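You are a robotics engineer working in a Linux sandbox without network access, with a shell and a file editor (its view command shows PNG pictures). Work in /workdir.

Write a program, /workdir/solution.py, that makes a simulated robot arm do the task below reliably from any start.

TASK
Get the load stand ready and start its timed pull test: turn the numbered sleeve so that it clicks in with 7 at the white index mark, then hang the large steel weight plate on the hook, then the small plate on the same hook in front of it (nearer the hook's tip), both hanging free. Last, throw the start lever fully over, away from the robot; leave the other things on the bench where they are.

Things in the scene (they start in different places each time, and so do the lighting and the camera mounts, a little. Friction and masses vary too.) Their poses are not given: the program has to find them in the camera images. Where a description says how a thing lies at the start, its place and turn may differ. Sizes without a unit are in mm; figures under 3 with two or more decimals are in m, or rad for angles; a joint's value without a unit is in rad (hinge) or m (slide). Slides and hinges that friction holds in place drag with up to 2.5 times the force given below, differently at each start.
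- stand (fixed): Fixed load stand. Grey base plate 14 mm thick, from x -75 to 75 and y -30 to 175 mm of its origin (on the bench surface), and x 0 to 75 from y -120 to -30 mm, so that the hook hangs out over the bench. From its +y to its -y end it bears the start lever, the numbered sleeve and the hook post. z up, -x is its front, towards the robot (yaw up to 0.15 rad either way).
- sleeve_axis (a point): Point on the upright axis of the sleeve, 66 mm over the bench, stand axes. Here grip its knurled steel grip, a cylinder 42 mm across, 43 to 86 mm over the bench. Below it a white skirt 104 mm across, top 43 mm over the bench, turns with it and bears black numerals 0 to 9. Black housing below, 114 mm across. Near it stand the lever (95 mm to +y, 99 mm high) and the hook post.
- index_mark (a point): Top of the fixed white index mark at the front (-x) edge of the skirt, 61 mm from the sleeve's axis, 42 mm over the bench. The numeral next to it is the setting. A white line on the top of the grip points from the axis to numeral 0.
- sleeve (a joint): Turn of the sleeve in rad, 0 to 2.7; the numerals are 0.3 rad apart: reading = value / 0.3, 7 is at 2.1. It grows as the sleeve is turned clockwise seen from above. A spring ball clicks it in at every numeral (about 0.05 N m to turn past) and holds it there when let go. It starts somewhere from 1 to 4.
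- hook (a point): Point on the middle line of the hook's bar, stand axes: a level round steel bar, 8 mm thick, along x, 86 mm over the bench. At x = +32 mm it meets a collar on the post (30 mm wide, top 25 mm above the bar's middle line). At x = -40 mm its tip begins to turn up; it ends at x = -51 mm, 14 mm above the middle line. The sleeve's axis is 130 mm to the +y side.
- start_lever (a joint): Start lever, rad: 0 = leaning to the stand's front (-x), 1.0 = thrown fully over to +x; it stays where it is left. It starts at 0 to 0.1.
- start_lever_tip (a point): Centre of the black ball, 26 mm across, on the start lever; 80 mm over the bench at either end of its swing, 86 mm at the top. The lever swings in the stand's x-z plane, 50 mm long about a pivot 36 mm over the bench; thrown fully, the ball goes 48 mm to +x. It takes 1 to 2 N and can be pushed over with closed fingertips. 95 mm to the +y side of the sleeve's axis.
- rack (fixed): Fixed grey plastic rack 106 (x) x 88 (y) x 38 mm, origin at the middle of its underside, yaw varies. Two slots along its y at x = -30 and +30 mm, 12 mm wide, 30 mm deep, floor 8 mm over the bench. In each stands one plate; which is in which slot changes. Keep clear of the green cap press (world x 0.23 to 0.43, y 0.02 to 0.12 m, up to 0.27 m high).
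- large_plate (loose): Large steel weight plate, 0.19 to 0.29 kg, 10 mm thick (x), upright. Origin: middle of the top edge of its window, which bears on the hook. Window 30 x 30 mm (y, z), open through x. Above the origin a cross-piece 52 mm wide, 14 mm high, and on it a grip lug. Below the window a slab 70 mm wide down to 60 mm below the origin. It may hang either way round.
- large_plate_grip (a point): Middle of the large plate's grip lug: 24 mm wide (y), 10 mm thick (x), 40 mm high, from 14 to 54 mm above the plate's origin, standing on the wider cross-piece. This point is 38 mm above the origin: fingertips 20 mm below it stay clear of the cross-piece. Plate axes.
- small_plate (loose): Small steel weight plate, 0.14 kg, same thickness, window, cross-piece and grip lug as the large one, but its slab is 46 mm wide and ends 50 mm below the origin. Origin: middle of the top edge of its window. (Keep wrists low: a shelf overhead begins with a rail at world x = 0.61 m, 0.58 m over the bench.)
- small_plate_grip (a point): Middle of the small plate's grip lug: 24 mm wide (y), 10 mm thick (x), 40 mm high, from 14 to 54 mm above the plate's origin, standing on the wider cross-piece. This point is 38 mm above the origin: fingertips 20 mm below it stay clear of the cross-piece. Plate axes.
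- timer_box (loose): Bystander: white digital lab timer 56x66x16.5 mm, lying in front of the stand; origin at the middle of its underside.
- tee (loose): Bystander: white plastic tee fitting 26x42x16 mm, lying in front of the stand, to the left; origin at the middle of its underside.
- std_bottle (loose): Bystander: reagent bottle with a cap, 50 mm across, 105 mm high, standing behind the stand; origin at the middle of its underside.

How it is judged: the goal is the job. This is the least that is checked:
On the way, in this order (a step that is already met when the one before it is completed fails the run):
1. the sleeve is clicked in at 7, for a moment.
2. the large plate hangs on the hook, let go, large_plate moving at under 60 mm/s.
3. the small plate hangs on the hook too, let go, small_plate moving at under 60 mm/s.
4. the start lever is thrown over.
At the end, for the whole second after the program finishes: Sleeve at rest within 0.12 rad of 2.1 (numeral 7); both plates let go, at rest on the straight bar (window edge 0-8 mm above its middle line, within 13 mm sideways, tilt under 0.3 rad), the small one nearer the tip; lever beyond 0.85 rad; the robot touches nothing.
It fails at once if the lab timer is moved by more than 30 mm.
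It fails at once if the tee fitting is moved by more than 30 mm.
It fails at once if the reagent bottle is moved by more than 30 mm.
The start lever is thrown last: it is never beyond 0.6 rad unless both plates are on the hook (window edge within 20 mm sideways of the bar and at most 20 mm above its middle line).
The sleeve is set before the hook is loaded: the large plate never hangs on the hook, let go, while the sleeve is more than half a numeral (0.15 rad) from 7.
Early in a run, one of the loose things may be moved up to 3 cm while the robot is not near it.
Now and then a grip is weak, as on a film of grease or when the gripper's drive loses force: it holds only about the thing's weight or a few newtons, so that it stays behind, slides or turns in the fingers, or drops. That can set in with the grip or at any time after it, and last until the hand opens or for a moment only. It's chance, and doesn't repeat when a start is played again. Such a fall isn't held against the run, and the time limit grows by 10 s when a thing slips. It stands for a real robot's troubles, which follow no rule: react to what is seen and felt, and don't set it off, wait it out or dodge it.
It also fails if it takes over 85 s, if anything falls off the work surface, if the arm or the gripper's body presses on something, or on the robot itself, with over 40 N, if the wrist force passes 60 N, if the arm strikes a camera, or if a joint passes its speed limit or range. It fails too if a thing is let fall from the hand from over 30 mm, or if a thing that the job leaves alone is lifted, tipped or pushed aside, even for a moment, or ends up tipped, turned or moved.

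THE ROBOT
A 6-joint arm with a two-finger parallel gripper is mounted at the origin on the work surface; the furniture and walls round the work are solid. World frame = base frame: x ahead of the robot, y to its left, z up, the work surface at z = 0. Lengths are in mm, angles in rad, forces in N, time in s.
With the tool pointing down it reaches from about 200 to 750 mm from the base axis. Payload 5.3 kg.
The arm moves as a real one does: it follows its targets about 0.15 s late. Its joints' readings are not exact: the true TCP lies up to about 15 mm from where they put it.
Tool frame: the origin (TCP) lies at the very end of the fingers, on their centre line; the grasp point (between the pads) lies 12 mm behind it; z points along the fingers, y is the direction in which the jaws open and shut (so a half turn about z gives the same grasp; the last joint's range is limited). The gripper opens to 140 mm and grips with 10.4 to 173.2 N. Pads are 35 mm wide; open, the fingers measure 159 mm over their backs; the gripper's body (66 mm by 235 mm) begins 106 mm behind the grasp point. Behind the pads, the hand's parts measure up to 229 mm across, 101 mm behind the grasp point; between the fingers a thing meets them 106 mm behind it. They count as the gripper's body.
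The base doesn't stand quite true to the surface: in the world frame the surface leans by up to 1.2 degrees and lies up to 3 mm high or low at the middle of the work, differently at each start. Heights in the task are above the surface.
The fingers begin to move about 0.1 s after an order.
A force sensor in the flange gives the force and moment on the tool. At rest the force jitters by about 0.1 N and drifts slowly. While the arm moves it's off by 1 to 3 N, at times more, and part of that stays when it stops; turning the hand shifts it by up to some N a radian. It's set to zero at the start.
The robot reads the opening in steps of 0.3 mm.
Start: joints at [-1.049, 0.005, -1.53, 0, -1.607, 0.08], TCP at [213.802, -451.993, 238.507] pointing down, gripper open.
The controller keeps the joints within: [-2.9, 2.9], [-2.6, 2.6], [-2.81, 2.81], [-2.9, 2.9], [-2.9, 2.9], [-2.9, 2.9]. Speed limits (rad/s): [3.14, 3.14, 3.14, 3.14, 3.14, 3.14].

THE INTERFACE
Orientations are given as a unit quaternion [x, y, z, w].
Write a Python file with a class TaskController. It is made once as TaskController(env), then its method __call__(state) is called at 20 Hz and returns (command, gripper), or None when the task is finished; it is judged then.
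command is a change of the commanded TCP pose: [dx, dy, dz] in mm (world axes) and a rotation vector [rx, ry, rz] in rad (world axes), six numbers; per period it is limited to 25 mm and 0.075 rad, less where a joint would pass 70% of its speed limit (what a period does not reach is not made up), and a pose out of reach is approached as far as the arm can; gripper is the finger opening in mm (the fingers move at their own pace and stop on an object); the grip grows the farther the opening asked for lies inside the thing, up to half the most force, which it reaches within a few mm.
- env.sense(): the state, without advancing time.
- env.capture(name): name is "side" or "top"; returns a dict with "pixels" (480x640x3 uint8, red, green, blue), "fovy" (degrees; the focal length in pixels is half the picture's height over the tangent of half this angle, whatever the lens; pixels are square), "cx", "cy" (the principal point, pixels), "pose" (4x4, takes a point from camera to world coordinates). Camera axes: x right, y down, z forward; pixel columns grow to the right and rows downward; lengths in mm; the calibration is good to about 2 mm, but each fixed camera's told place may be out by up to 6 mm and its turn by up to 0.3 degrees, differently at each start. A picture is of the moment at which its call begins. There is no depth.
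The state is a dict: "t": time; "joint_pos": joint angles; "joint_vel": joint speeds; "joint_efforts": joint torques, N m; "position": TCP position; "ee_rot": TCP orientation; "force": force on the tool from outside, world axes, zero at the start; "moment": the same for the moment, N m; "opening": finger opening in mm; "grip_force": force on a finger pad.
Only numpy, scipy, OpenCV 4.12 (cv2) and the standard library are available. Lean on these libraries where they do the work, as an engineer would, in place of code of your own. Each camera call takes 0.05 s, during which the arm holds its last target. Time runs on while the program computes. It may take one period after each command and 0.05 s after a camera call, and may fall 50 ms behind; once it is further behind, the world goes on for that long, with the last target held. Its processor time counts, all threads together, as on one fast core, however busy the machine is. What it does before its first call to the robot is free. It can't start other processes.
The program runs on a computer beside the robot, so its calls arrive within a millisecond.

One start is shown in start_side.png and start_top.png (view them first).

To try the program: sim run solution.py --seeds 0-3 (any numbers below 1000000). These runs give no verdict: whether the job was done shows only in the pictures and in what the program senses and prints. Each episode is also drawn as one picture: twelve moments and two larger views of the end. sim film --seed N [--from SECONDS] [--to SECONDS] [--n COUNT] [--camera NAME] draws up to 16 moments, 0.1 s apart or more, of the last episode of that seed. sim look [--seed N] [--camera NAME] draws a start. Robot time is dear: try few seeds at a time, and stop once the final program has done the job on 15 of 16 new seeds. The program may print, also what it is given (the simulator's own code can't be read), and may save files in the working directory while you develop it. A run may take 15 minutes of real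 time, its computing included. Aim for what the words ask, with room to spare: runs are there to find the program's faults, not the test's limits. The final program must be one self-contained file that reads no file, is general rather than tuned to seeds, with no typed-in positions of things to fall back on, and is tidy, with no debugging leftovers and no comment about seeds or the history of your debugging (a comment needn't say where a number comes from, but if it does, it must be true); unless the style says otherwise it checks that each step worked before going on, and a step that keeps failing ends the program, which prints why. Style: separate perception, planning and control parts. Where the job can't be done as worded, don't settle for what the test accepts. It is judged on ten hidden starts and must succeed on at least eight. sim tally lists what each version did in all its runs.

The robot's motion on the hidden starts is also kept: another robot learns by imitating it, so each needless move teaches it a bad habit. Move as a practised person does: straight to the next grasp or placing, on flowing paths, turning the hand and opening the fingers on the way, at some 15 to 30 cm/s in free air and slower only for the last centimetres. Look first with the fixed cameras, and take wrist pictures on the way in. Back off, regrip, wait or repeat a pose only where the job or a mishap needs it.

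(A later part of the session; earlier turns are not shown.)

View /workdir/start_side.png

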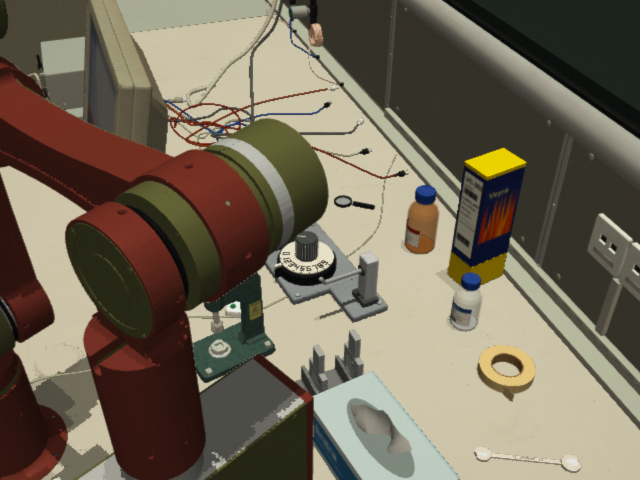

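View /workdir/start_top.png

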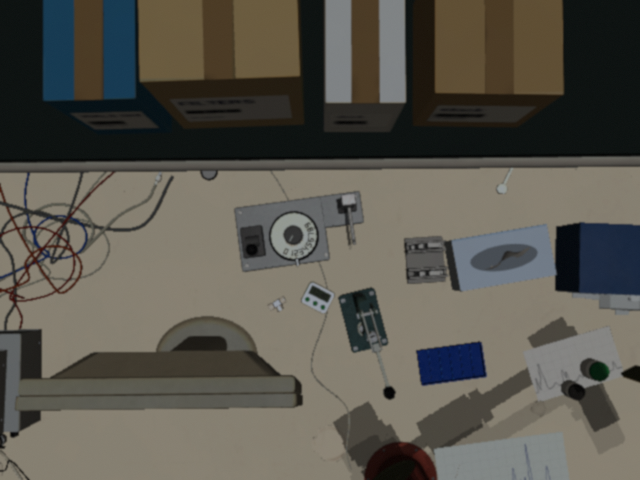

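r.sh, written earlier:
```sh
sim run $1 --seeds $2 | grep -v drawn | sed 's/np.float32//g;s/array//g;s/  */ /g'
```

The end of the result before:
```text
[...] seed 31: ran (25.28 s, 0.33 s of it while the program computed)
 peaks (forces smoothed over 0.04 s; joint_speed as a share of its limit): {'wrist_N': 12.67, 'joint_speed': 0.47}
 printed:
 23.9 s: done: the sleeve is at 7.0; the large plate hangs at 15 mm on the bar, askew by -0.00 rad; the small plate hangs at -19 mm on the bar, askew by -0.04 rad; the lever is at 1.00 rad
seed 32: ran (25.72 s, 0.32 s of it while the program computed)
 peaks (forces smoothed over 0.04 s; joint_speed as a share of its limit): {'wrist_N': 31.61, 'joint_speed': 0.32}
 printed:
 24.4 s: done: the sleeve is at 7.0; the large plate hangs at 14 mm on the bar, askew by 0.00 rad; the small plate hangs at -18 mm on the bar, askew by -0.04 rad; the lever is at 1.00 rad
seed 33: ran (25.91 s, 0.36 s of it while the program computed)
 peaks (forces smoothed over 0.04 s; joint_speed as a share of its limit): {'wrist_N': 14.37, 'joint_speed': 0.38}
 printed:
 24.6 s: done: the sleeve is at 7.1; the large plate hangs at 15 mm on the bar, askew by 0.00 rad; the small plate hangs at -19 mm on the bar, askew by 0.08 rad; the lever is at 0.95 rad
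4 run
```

```bash
cd /workdir && cat > fin.py <<'EOF'
import sys,glob,cv2,numpy as np,os
ims=[]
for s in sys.argv[1:]:
    f=max(glob.glob('pics/film_*_%s.png'%s),key=os.path.getmtime);im=cv2.imread(f)[675:,600:]
    c=cv2.resize(im[110:340,230:480],None,fx=2,fy=2,interpolation=cv2.INTER_CUBIC);cv2.putText(c,s,(5,25),0,.9,(0,255,255),2);ims.append(c)
while len(ims)%4: ims.append(0*ims[0])
cv2.imwrite('pics/a.png',np.vstack([np.hstack(ims[i:i+4]) for i in range(0,len(ims),4)]))
EOF
sh r.sh solution.py 34-37; python3 fin.py 30 31 32 33 34 35 36 37
```

View /workdir/pics/a.png

```text
seed 34: ran (24.12 s, 0.62 s of it while the program computed)
 peaks (forces smoothed over 0.04 s; joint_speed as a share of its limit): {'wrist_N': 13.15, 'joint_speed': 0.35}
 printed:
 16.1 s: the grip on the small plate went weak
 17.2 s: the small plate has slid 10 mm in the fingers
 22.8 s: done: the sleeve is at 7.0; the large plate hangs at 13 mm on the bar, askew by -0.00 rad; the small plate hangs at -24 mm on the bar, askew by -0.00 rad; the lever is at 1.00 rad
seed 35: ran (27.16 s, 0.41 s of it while the program computed)
 peaks (forces smoothed over 0.04 s; joint_speed as a share of its limit): {'wrist_N': 12.04, 'joint_speed': 0.39}
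 printed:
 25.8 s: done: the sleeve is at 7.0; the large plate hangs at 15 mm on the bar, askew by 0.00 rad; the small plate hangs at -18 mm on the bar, askew by 0.20 rad; the lever is at 0.95 rad
seed 36: ran (25.97 s, 0.42 s of it while the program computed)
 peaks (forces smoothed over 0.04 s; joint_speed as a share of its limit): {'wrist_N': 33.42, 'joint_speed': 0.42}
 printed:
 24.6 s: done: the sleeve is at 7.0; the large plate hangs at 15 mm on the bar, askew by 0.00 rad; the small plate hangs at -17 mm on the bar, askew by 0.04 rad; the lever is at 1.00 rad
seed 37: ran (26.4 s, 0.4 s of it while the program computed)
 peaks (forces smoothed over 0.04 s; joint_speed as a share of its limit): {'wrist_N': 12.76, 'joint_speed': 0.35}
 printed:
 25.1 s: done: the sleeve is at 7.0; the large plate hangs at 14 mm on the bar, askew by 0.04 rad; the small plate hangs at -20 mm on the bar, askew by -0.00 rad; the lever is at 0.95 rad
4 run
```

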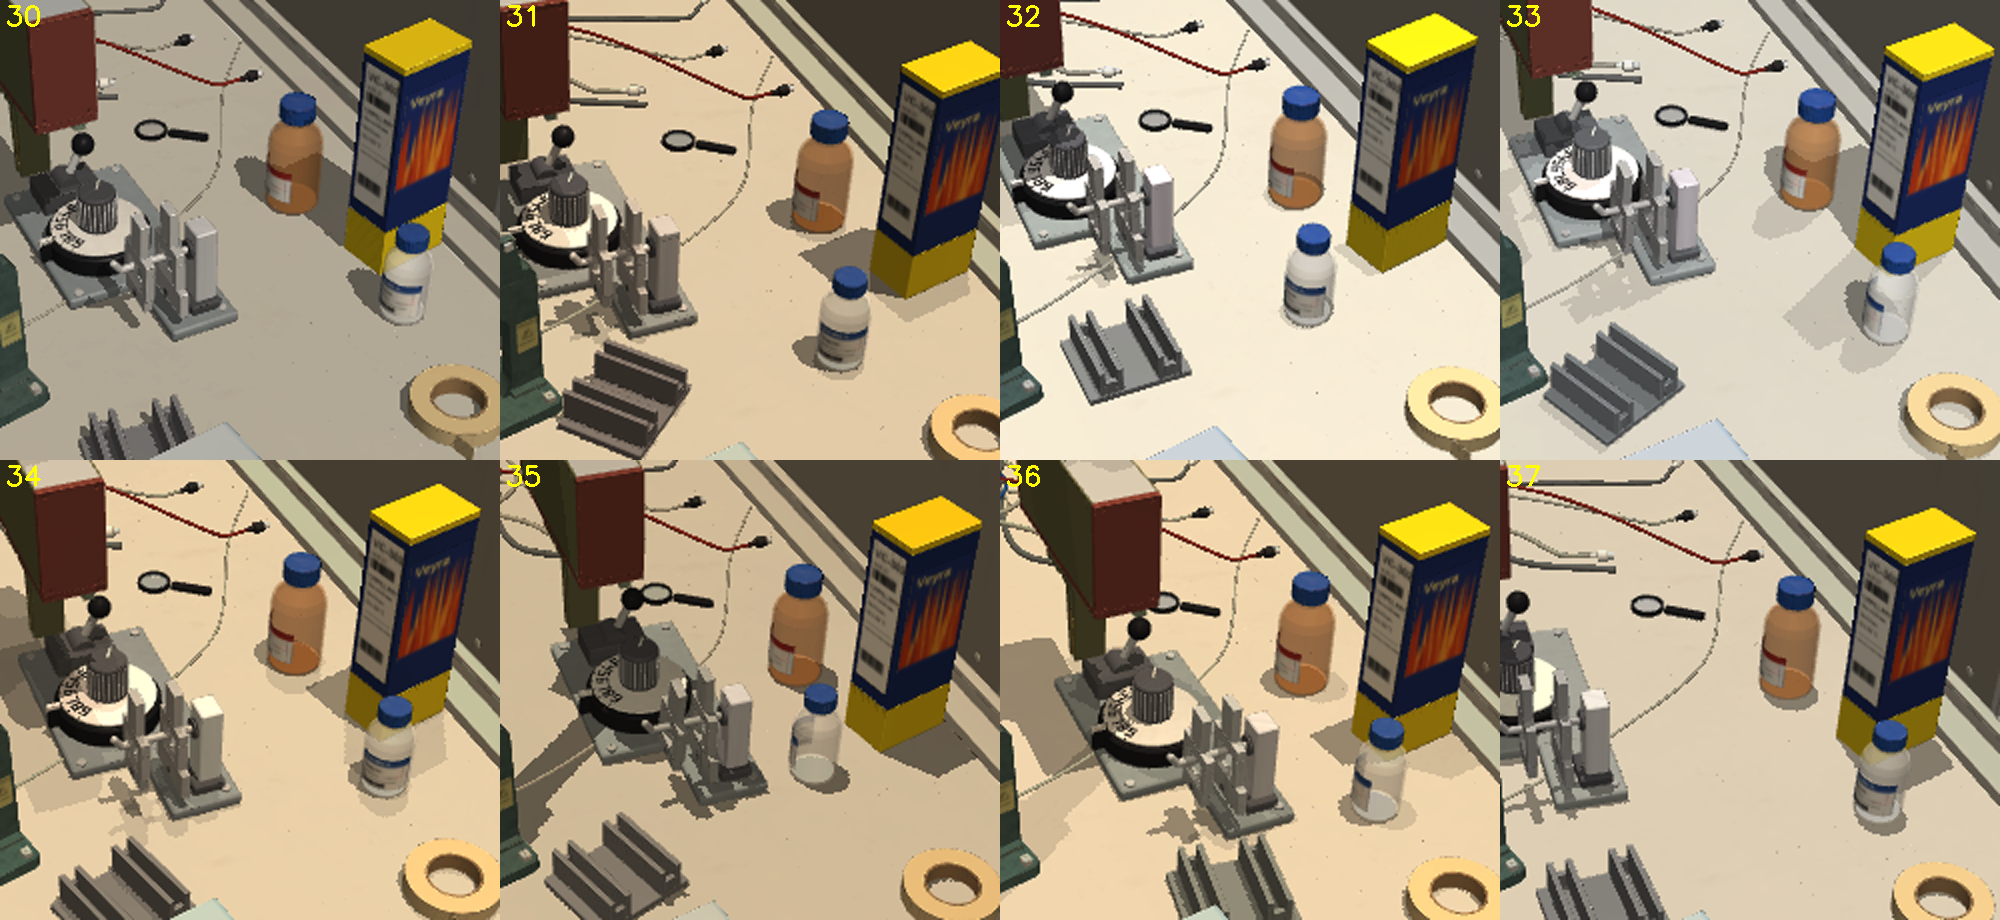

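```bash
cd /workdir && sim film --seed 35 --from 25.9 --to 27.1 --n 4 --camera side; sh r.sh solution.py 38-41
```

```text
picture: /workdir/pics/part_5_35.png
seed 38: ran (26.92 s, 0.62 s of it while the program computed)
 peaks (forces smoothed over 0.04 s; joint_speed as a share of its limit): {'wrist_N': 22.63, 'joint_speed': 0.4}
 printed:
 19.6 s: the grip on the small plate went weak
 25.6 s: done: the sleeve is at 7.0; the large plate hangs at 14 mm on the bar, askew by -0.00 rad; the small plate hangs at -20 mm on the bar, askew by -0.00 rad; the lever is at 0.95 rad
seed 39: ran (24.81 s, 0.36 s of it while the program computed)
 peaks (forces smoothed over 0.04 s; joint_speed as a share of its limit): {'wrist_N': 15.27, 'joint_speed': 0.35}
 printed:
 23.5 s: done: the sleeve is at 7.1; the large plate hangs at 14 mm on the bar, askew by -0.00 rad; the small plate hangs at -21 mm on the bar, askew by -0.00 rad; the lever is at 1.00 rad
seed 40: ran (26.01 s, 0.41 s of it while the program computed)
 peaks (forces smoothed over 0.04 s; joint_speed as a share of its limit): {'wrist_N': 31.62, 'joint_speed': 0.42}
 printed:
 24.7 s: done: the sleeve is at 7.1; the large plate hangs at 14 mm on the bar, askew by -0.00 rad; the small plate hangs at -21 mm on the bar, askew by -0.04 rad; the lever is at 0.95 rad
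seed 41: ran (28.53 s, 0.38 s of it while the program computed)
 peaks (forces smoothed over 0.04 s; joint_speed as a share of its limit): {'wrist_N': 29.53, 'joint_speed': 0.44}
 printed:
 27.2 s: done: the sleeve is at 7.0; the large plate hangs at 14 mm on the bar, askew by 0.00 rad; the small plate hangs at -20 mm on the bar, askew by 0.00 rad; the lever is at 1.00 rad
4 run
```

View /workdir/pics/part_5_35.png

```bash
cd /workdir && sh r.sh solution.py 42-45; python3 fin.py 38 39 40 41 42 43 44 45
```

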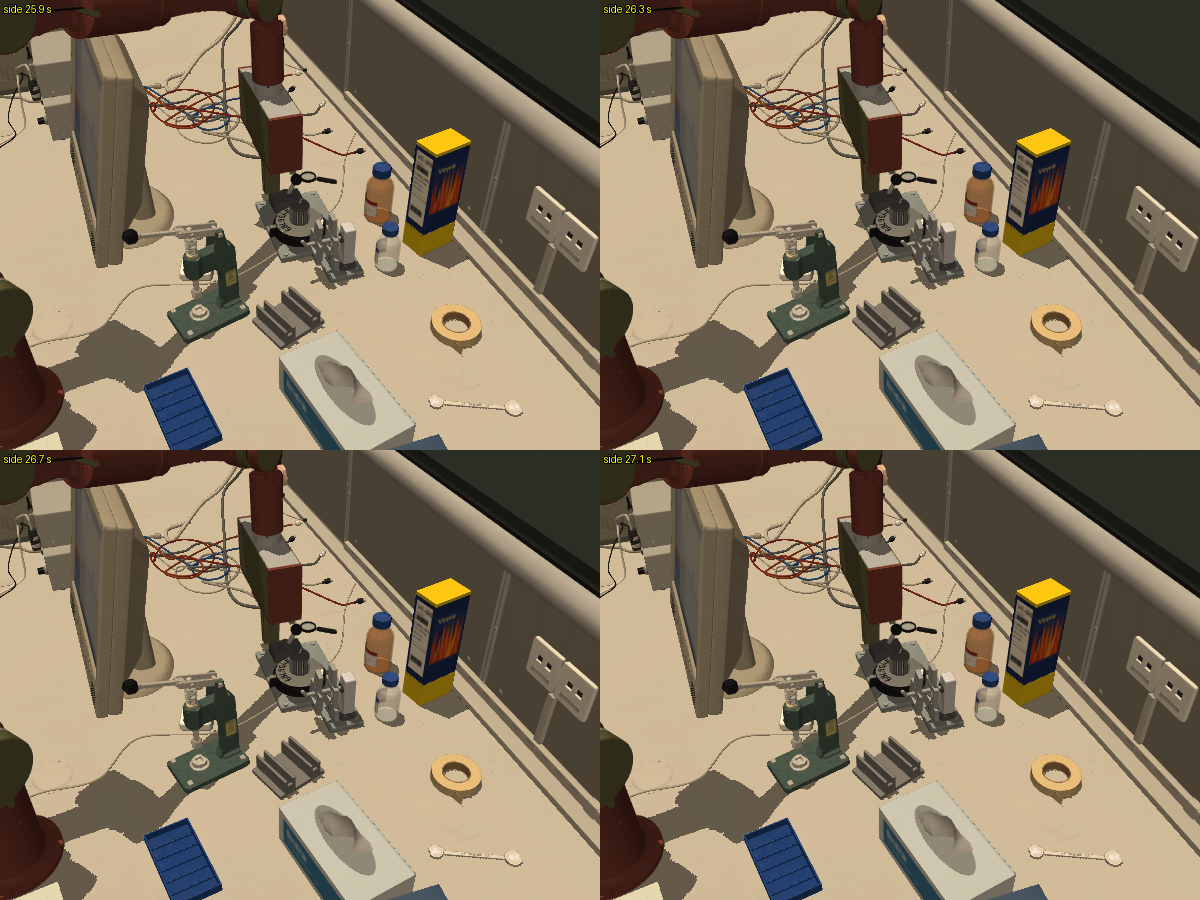

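```text
seed 42: ran (25.32 s, 0.52 s of it while the program computed)
 peaks (forces smoothed over 0.04 s; joint_speed as a share of its limit): {'wrist_N': 22.1, 'joint_speed': 0.46}
 printed:
 24.0 s: done: the sleeve is at 7.0; the large plate hangs at 14 mm on the bar, askew by -0.00 rad; the small plate hangs at -18 mm on the bar, askew by -0.04 rad; the lever is at 0.95 rad
seed 43: ran (23.85 s, 0.4 s of it while the program computed)
 peaks (forces smoothed over 0.04 s; joint_speed as a share of its limit): {'wrist_N': 13.79, 'joint_speed': 0.34}
 printed:
 22.5 s: done: the sleeve is at 7.0; the large plate hangs at 14 mm on the bar, askew by 0.00 rad; the small plate hangs at -18 mm on the bar, askew by -0.04 rad; the lever is at 1.00 rad
seed 44: ran (26.96 s, 0.51 s of it while the program computed)
 peaks (forces smoothed over 0.04 s; joint_speed as a share of its limit): {'wrist_N': 35.52, 'joint_speed': 0.28}
 printed:
 7.8 s: the small plate stands in the large one's way
 14.9 s: the grip on the large plate went weak
 25.6 s: done: the sleeve is at 7.0; the large plate hangs at 13 mm on the bar, askew by -0.04 rad; the small plate hangs at -20 mm on the bar, askew by -0.04 rad; the lever is at 1.00 rad
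seed 45: ran (28.24 s, 0.59 s of it while the program computed)
 peaks (forces smoothed over 0.04 s; joint_speed as a share of its limit): {'wrist_N': 26.63, 'joint_speed': 0.4}
 printed:
 19.4 s: the grip on the small plate went weak
 19.5 s: the small plate has slid 6 mm in the fingers
 22.5 s: the small plate was not felt to meet the bar
 26.9 s: done: the sleeve is at 7.0; the large plate hangs at 13 mm on the bar, askew by -0.00 rad; the small plate hangs at -18 mm on the bar, askew by -0.04 rad; the lever is at 0.95 rad
4 run
```

View /workdir/pics/a.png

```bash
cd /workdir && python3 - <<'EOF'
import cv2,numpy as np
im=cv2.imread('pics/part_5_35.png').astype(int)
fr=[im[y:y+450,x:x+600][200:290,290:370] for y in(0,450) for x in (0,600)]
print([int((np.abs(f-fr[0]).max(2)>20).sum()) for f in fr])
cv2.imwrite('pics/b.png',np.hstack([cv2.resize(np.clip(f*1.4,0,255).astype(np.uint8),None,fx=6,fy=6,interpolation=cv2.INTER_CUBIC) for f in fr]))
EOF
md5sum solution.py; sim tally | tail -8; ls pics/film_*_44.png pics/film_*_45.png
```

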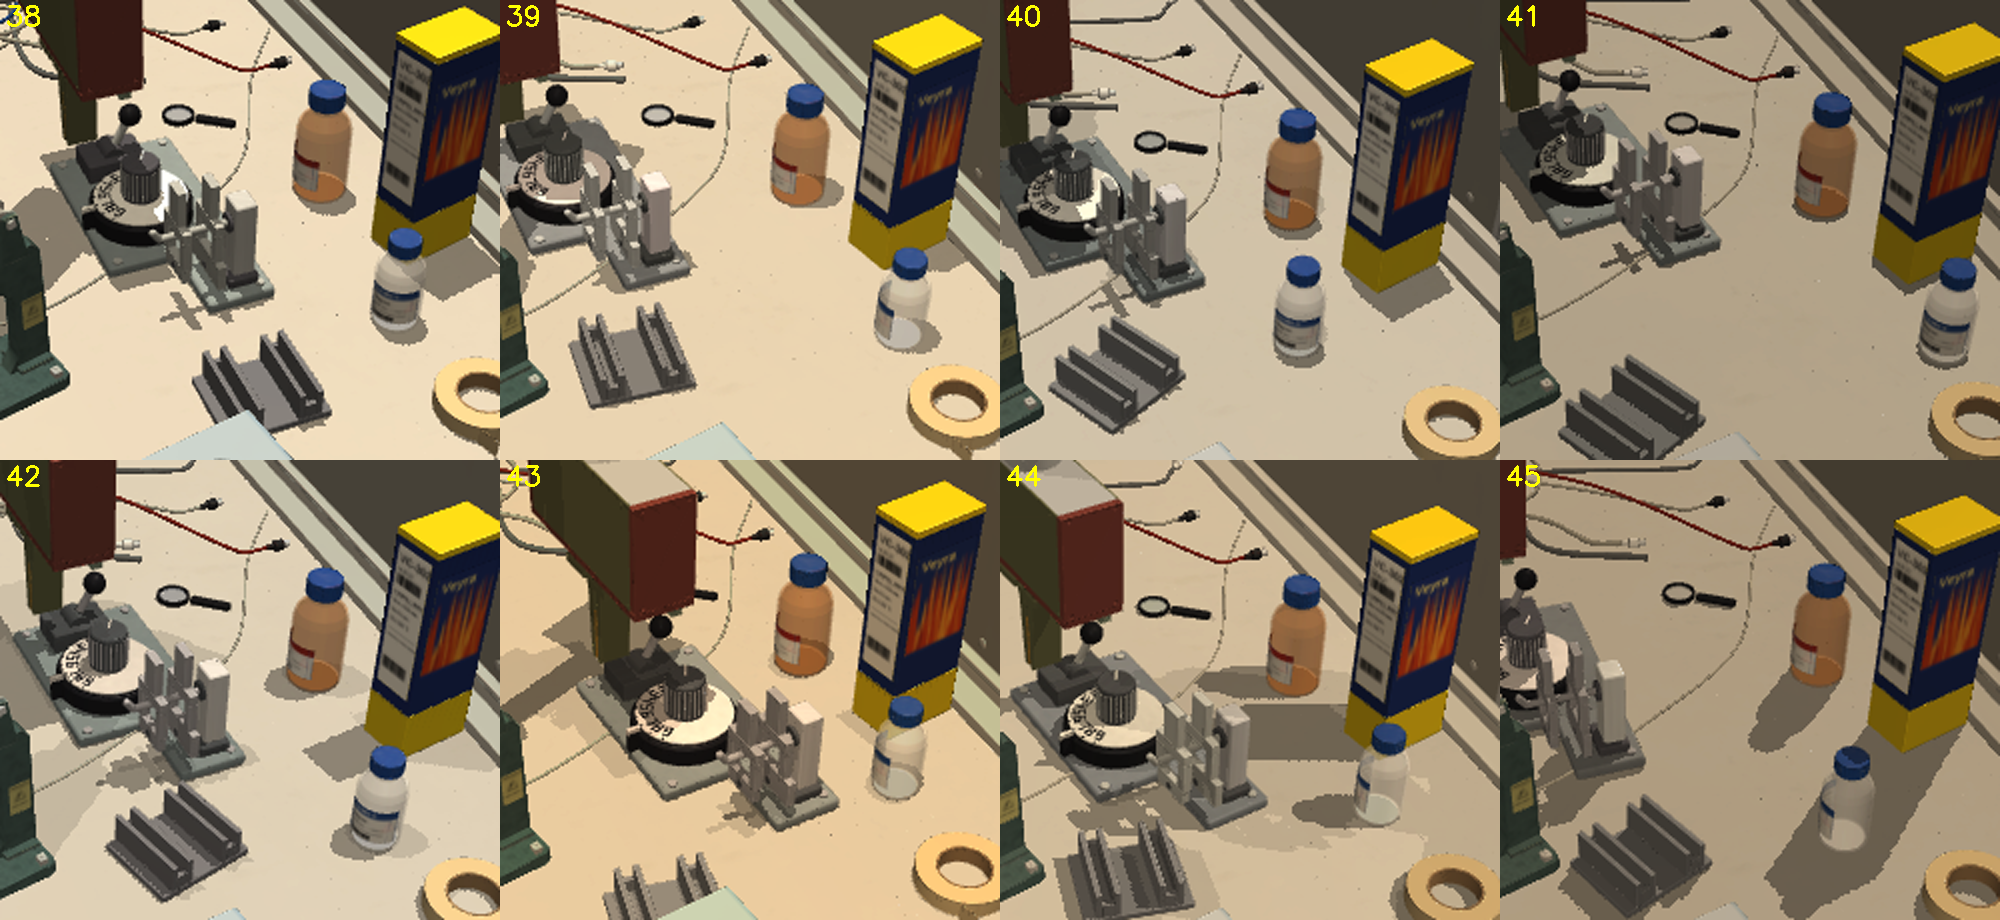

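```text
[0, 7, 7, 6]
2c1ff140b17af30d1a0667e65fc075f8  solution.py
version 13, inj.py: 1 runs, on seeds 120; peak wrist force 61 N, highest fall 0 mm, largest shift of a thing to be left alone 0 mm
version 14, inj.py: 2 runs, on seeds 120,136; peak wrist force 29 N, highest fall 0 mm, largest shift of a thing to be left alone 0 mm
version 15, dev.py: 8 runs, on seeds 20-27; peak wrist force 33 N, highest fall 0 mm, largest shift of a thing to be left alone 0 mm
version 16, dev.py: 2 runs, on seeds 28-29; peak wrist force 38 N, highest fall 0 mm, largest shift of a thing to be left alone 0 mm
version 17, dev.py: 1 runs, on seeds 29; peak wrist force 33 N, highest fall 0 mm, largest shift of a thing to be left alone 0 mm
version 18, inj.py: 2 runs, on seeds 120,136; peak wrist force 26 N, highest fall 0 mm, largest shift of a thing to be left alone 0 mm
version 19, inj.py: 1 runs, on seeds 120; peak wrist force 22 N, highest fall 0 mm, largest shift of a thing to be left alone 0 mm
version 20, solution.py as it stands: 16 runs, on seeds 30-45; peak wrist force 36 N, highest fall 0 mm, largest shift of a thing to be left alone 0 mm
pics/film_78_44.png
pics/film_78_45.png
```

```bash
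cd /workdir && python3 - <<'EOF'
import cv2,glob,os,numpy as np
ims=[]
for s,(x,y) in {34:(106,236),36:(155,258),38:(140,196),44:(115,250)}.items():
    f=max(glob.glob('pics/film_*_%s.png'%s),key=os.path.getmtime);im=cv2.imread(f)[675:,600:]
    u,v=230+x//2,110+y//2
    ims.append(cv2.resize(im[v-35:v+60,u-40:u+75],None,fx=6,fy=6,interpolation=cv2.INTER_LANCZOS4))
cv2.imwrite('pics/b.png',np.vstack([np.hstack(ims[:2]),np.hstack(ims[2:])]))
EOF
grep -n "open(\|import " solution.py; wc -l solution.py
```

View /workdir/pics/b.png

View /workdir/pics/film_78_44.png

```text
10:from functools import partial
12:import cv2
13:import numpy as np
14:from scipy.interpolate import BSpline
15:from scipy.ndimage import maximum_filter
16:from scipy.optimize import least_squares
17:from scipy.spatial.transform import Rotation
1762 solution.py
```

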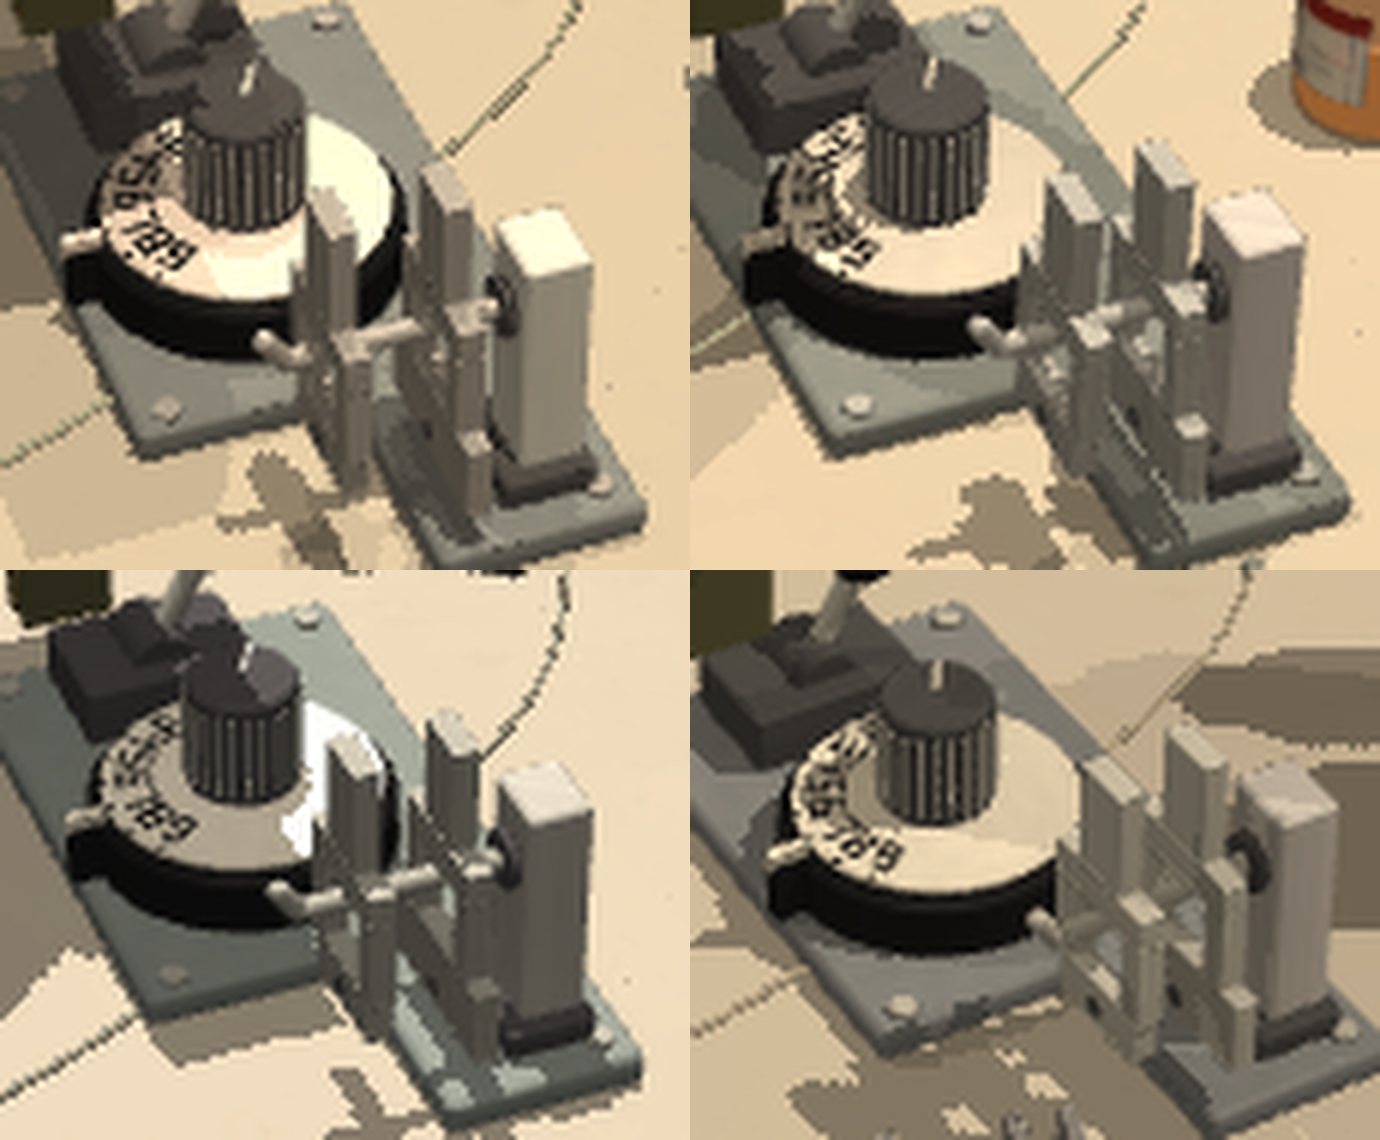

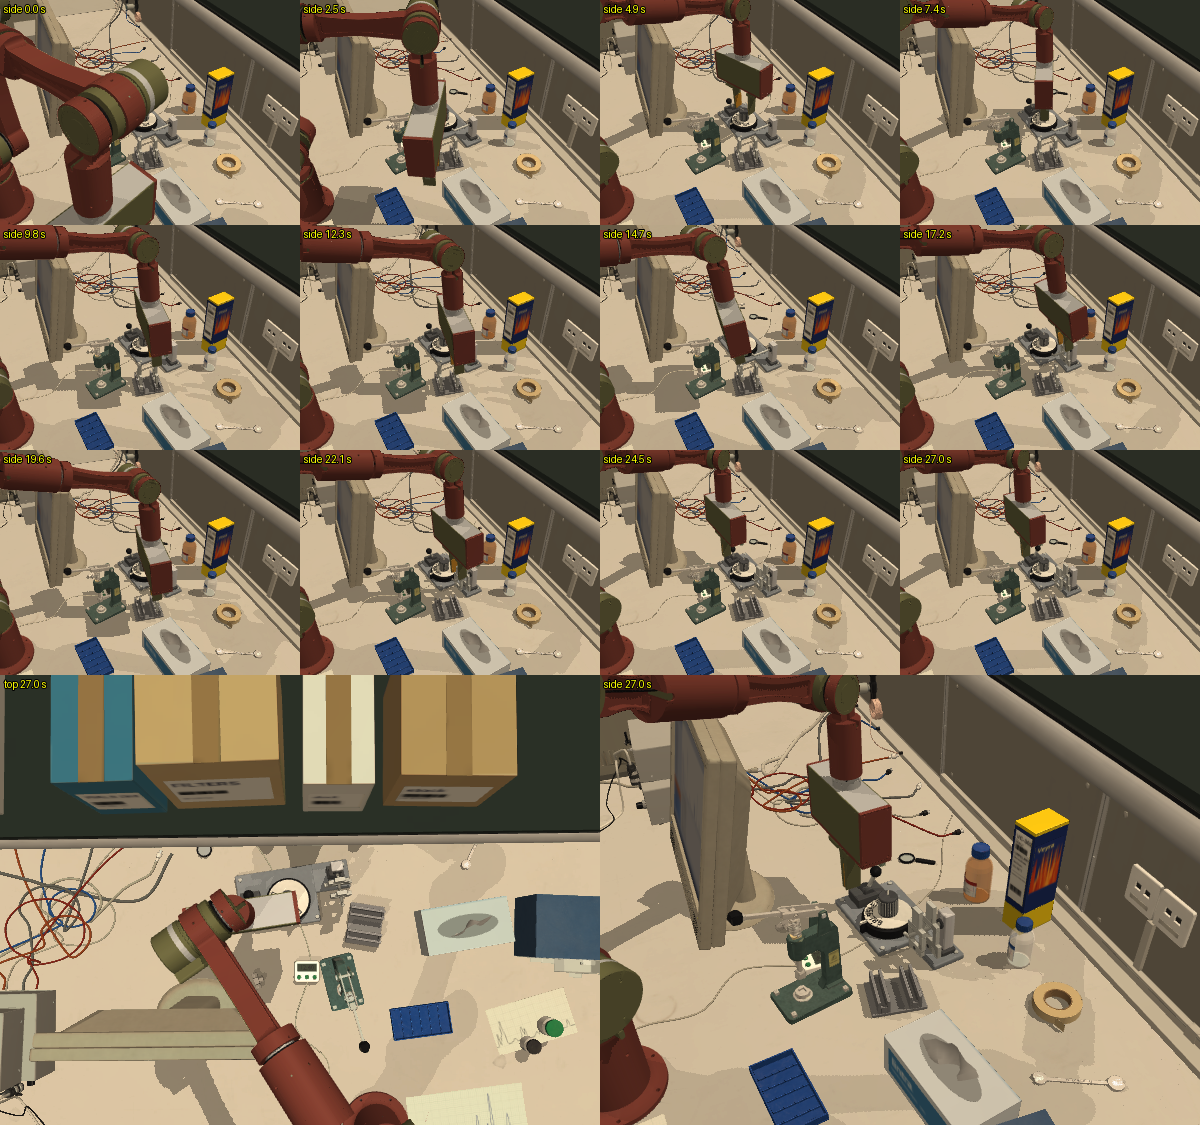

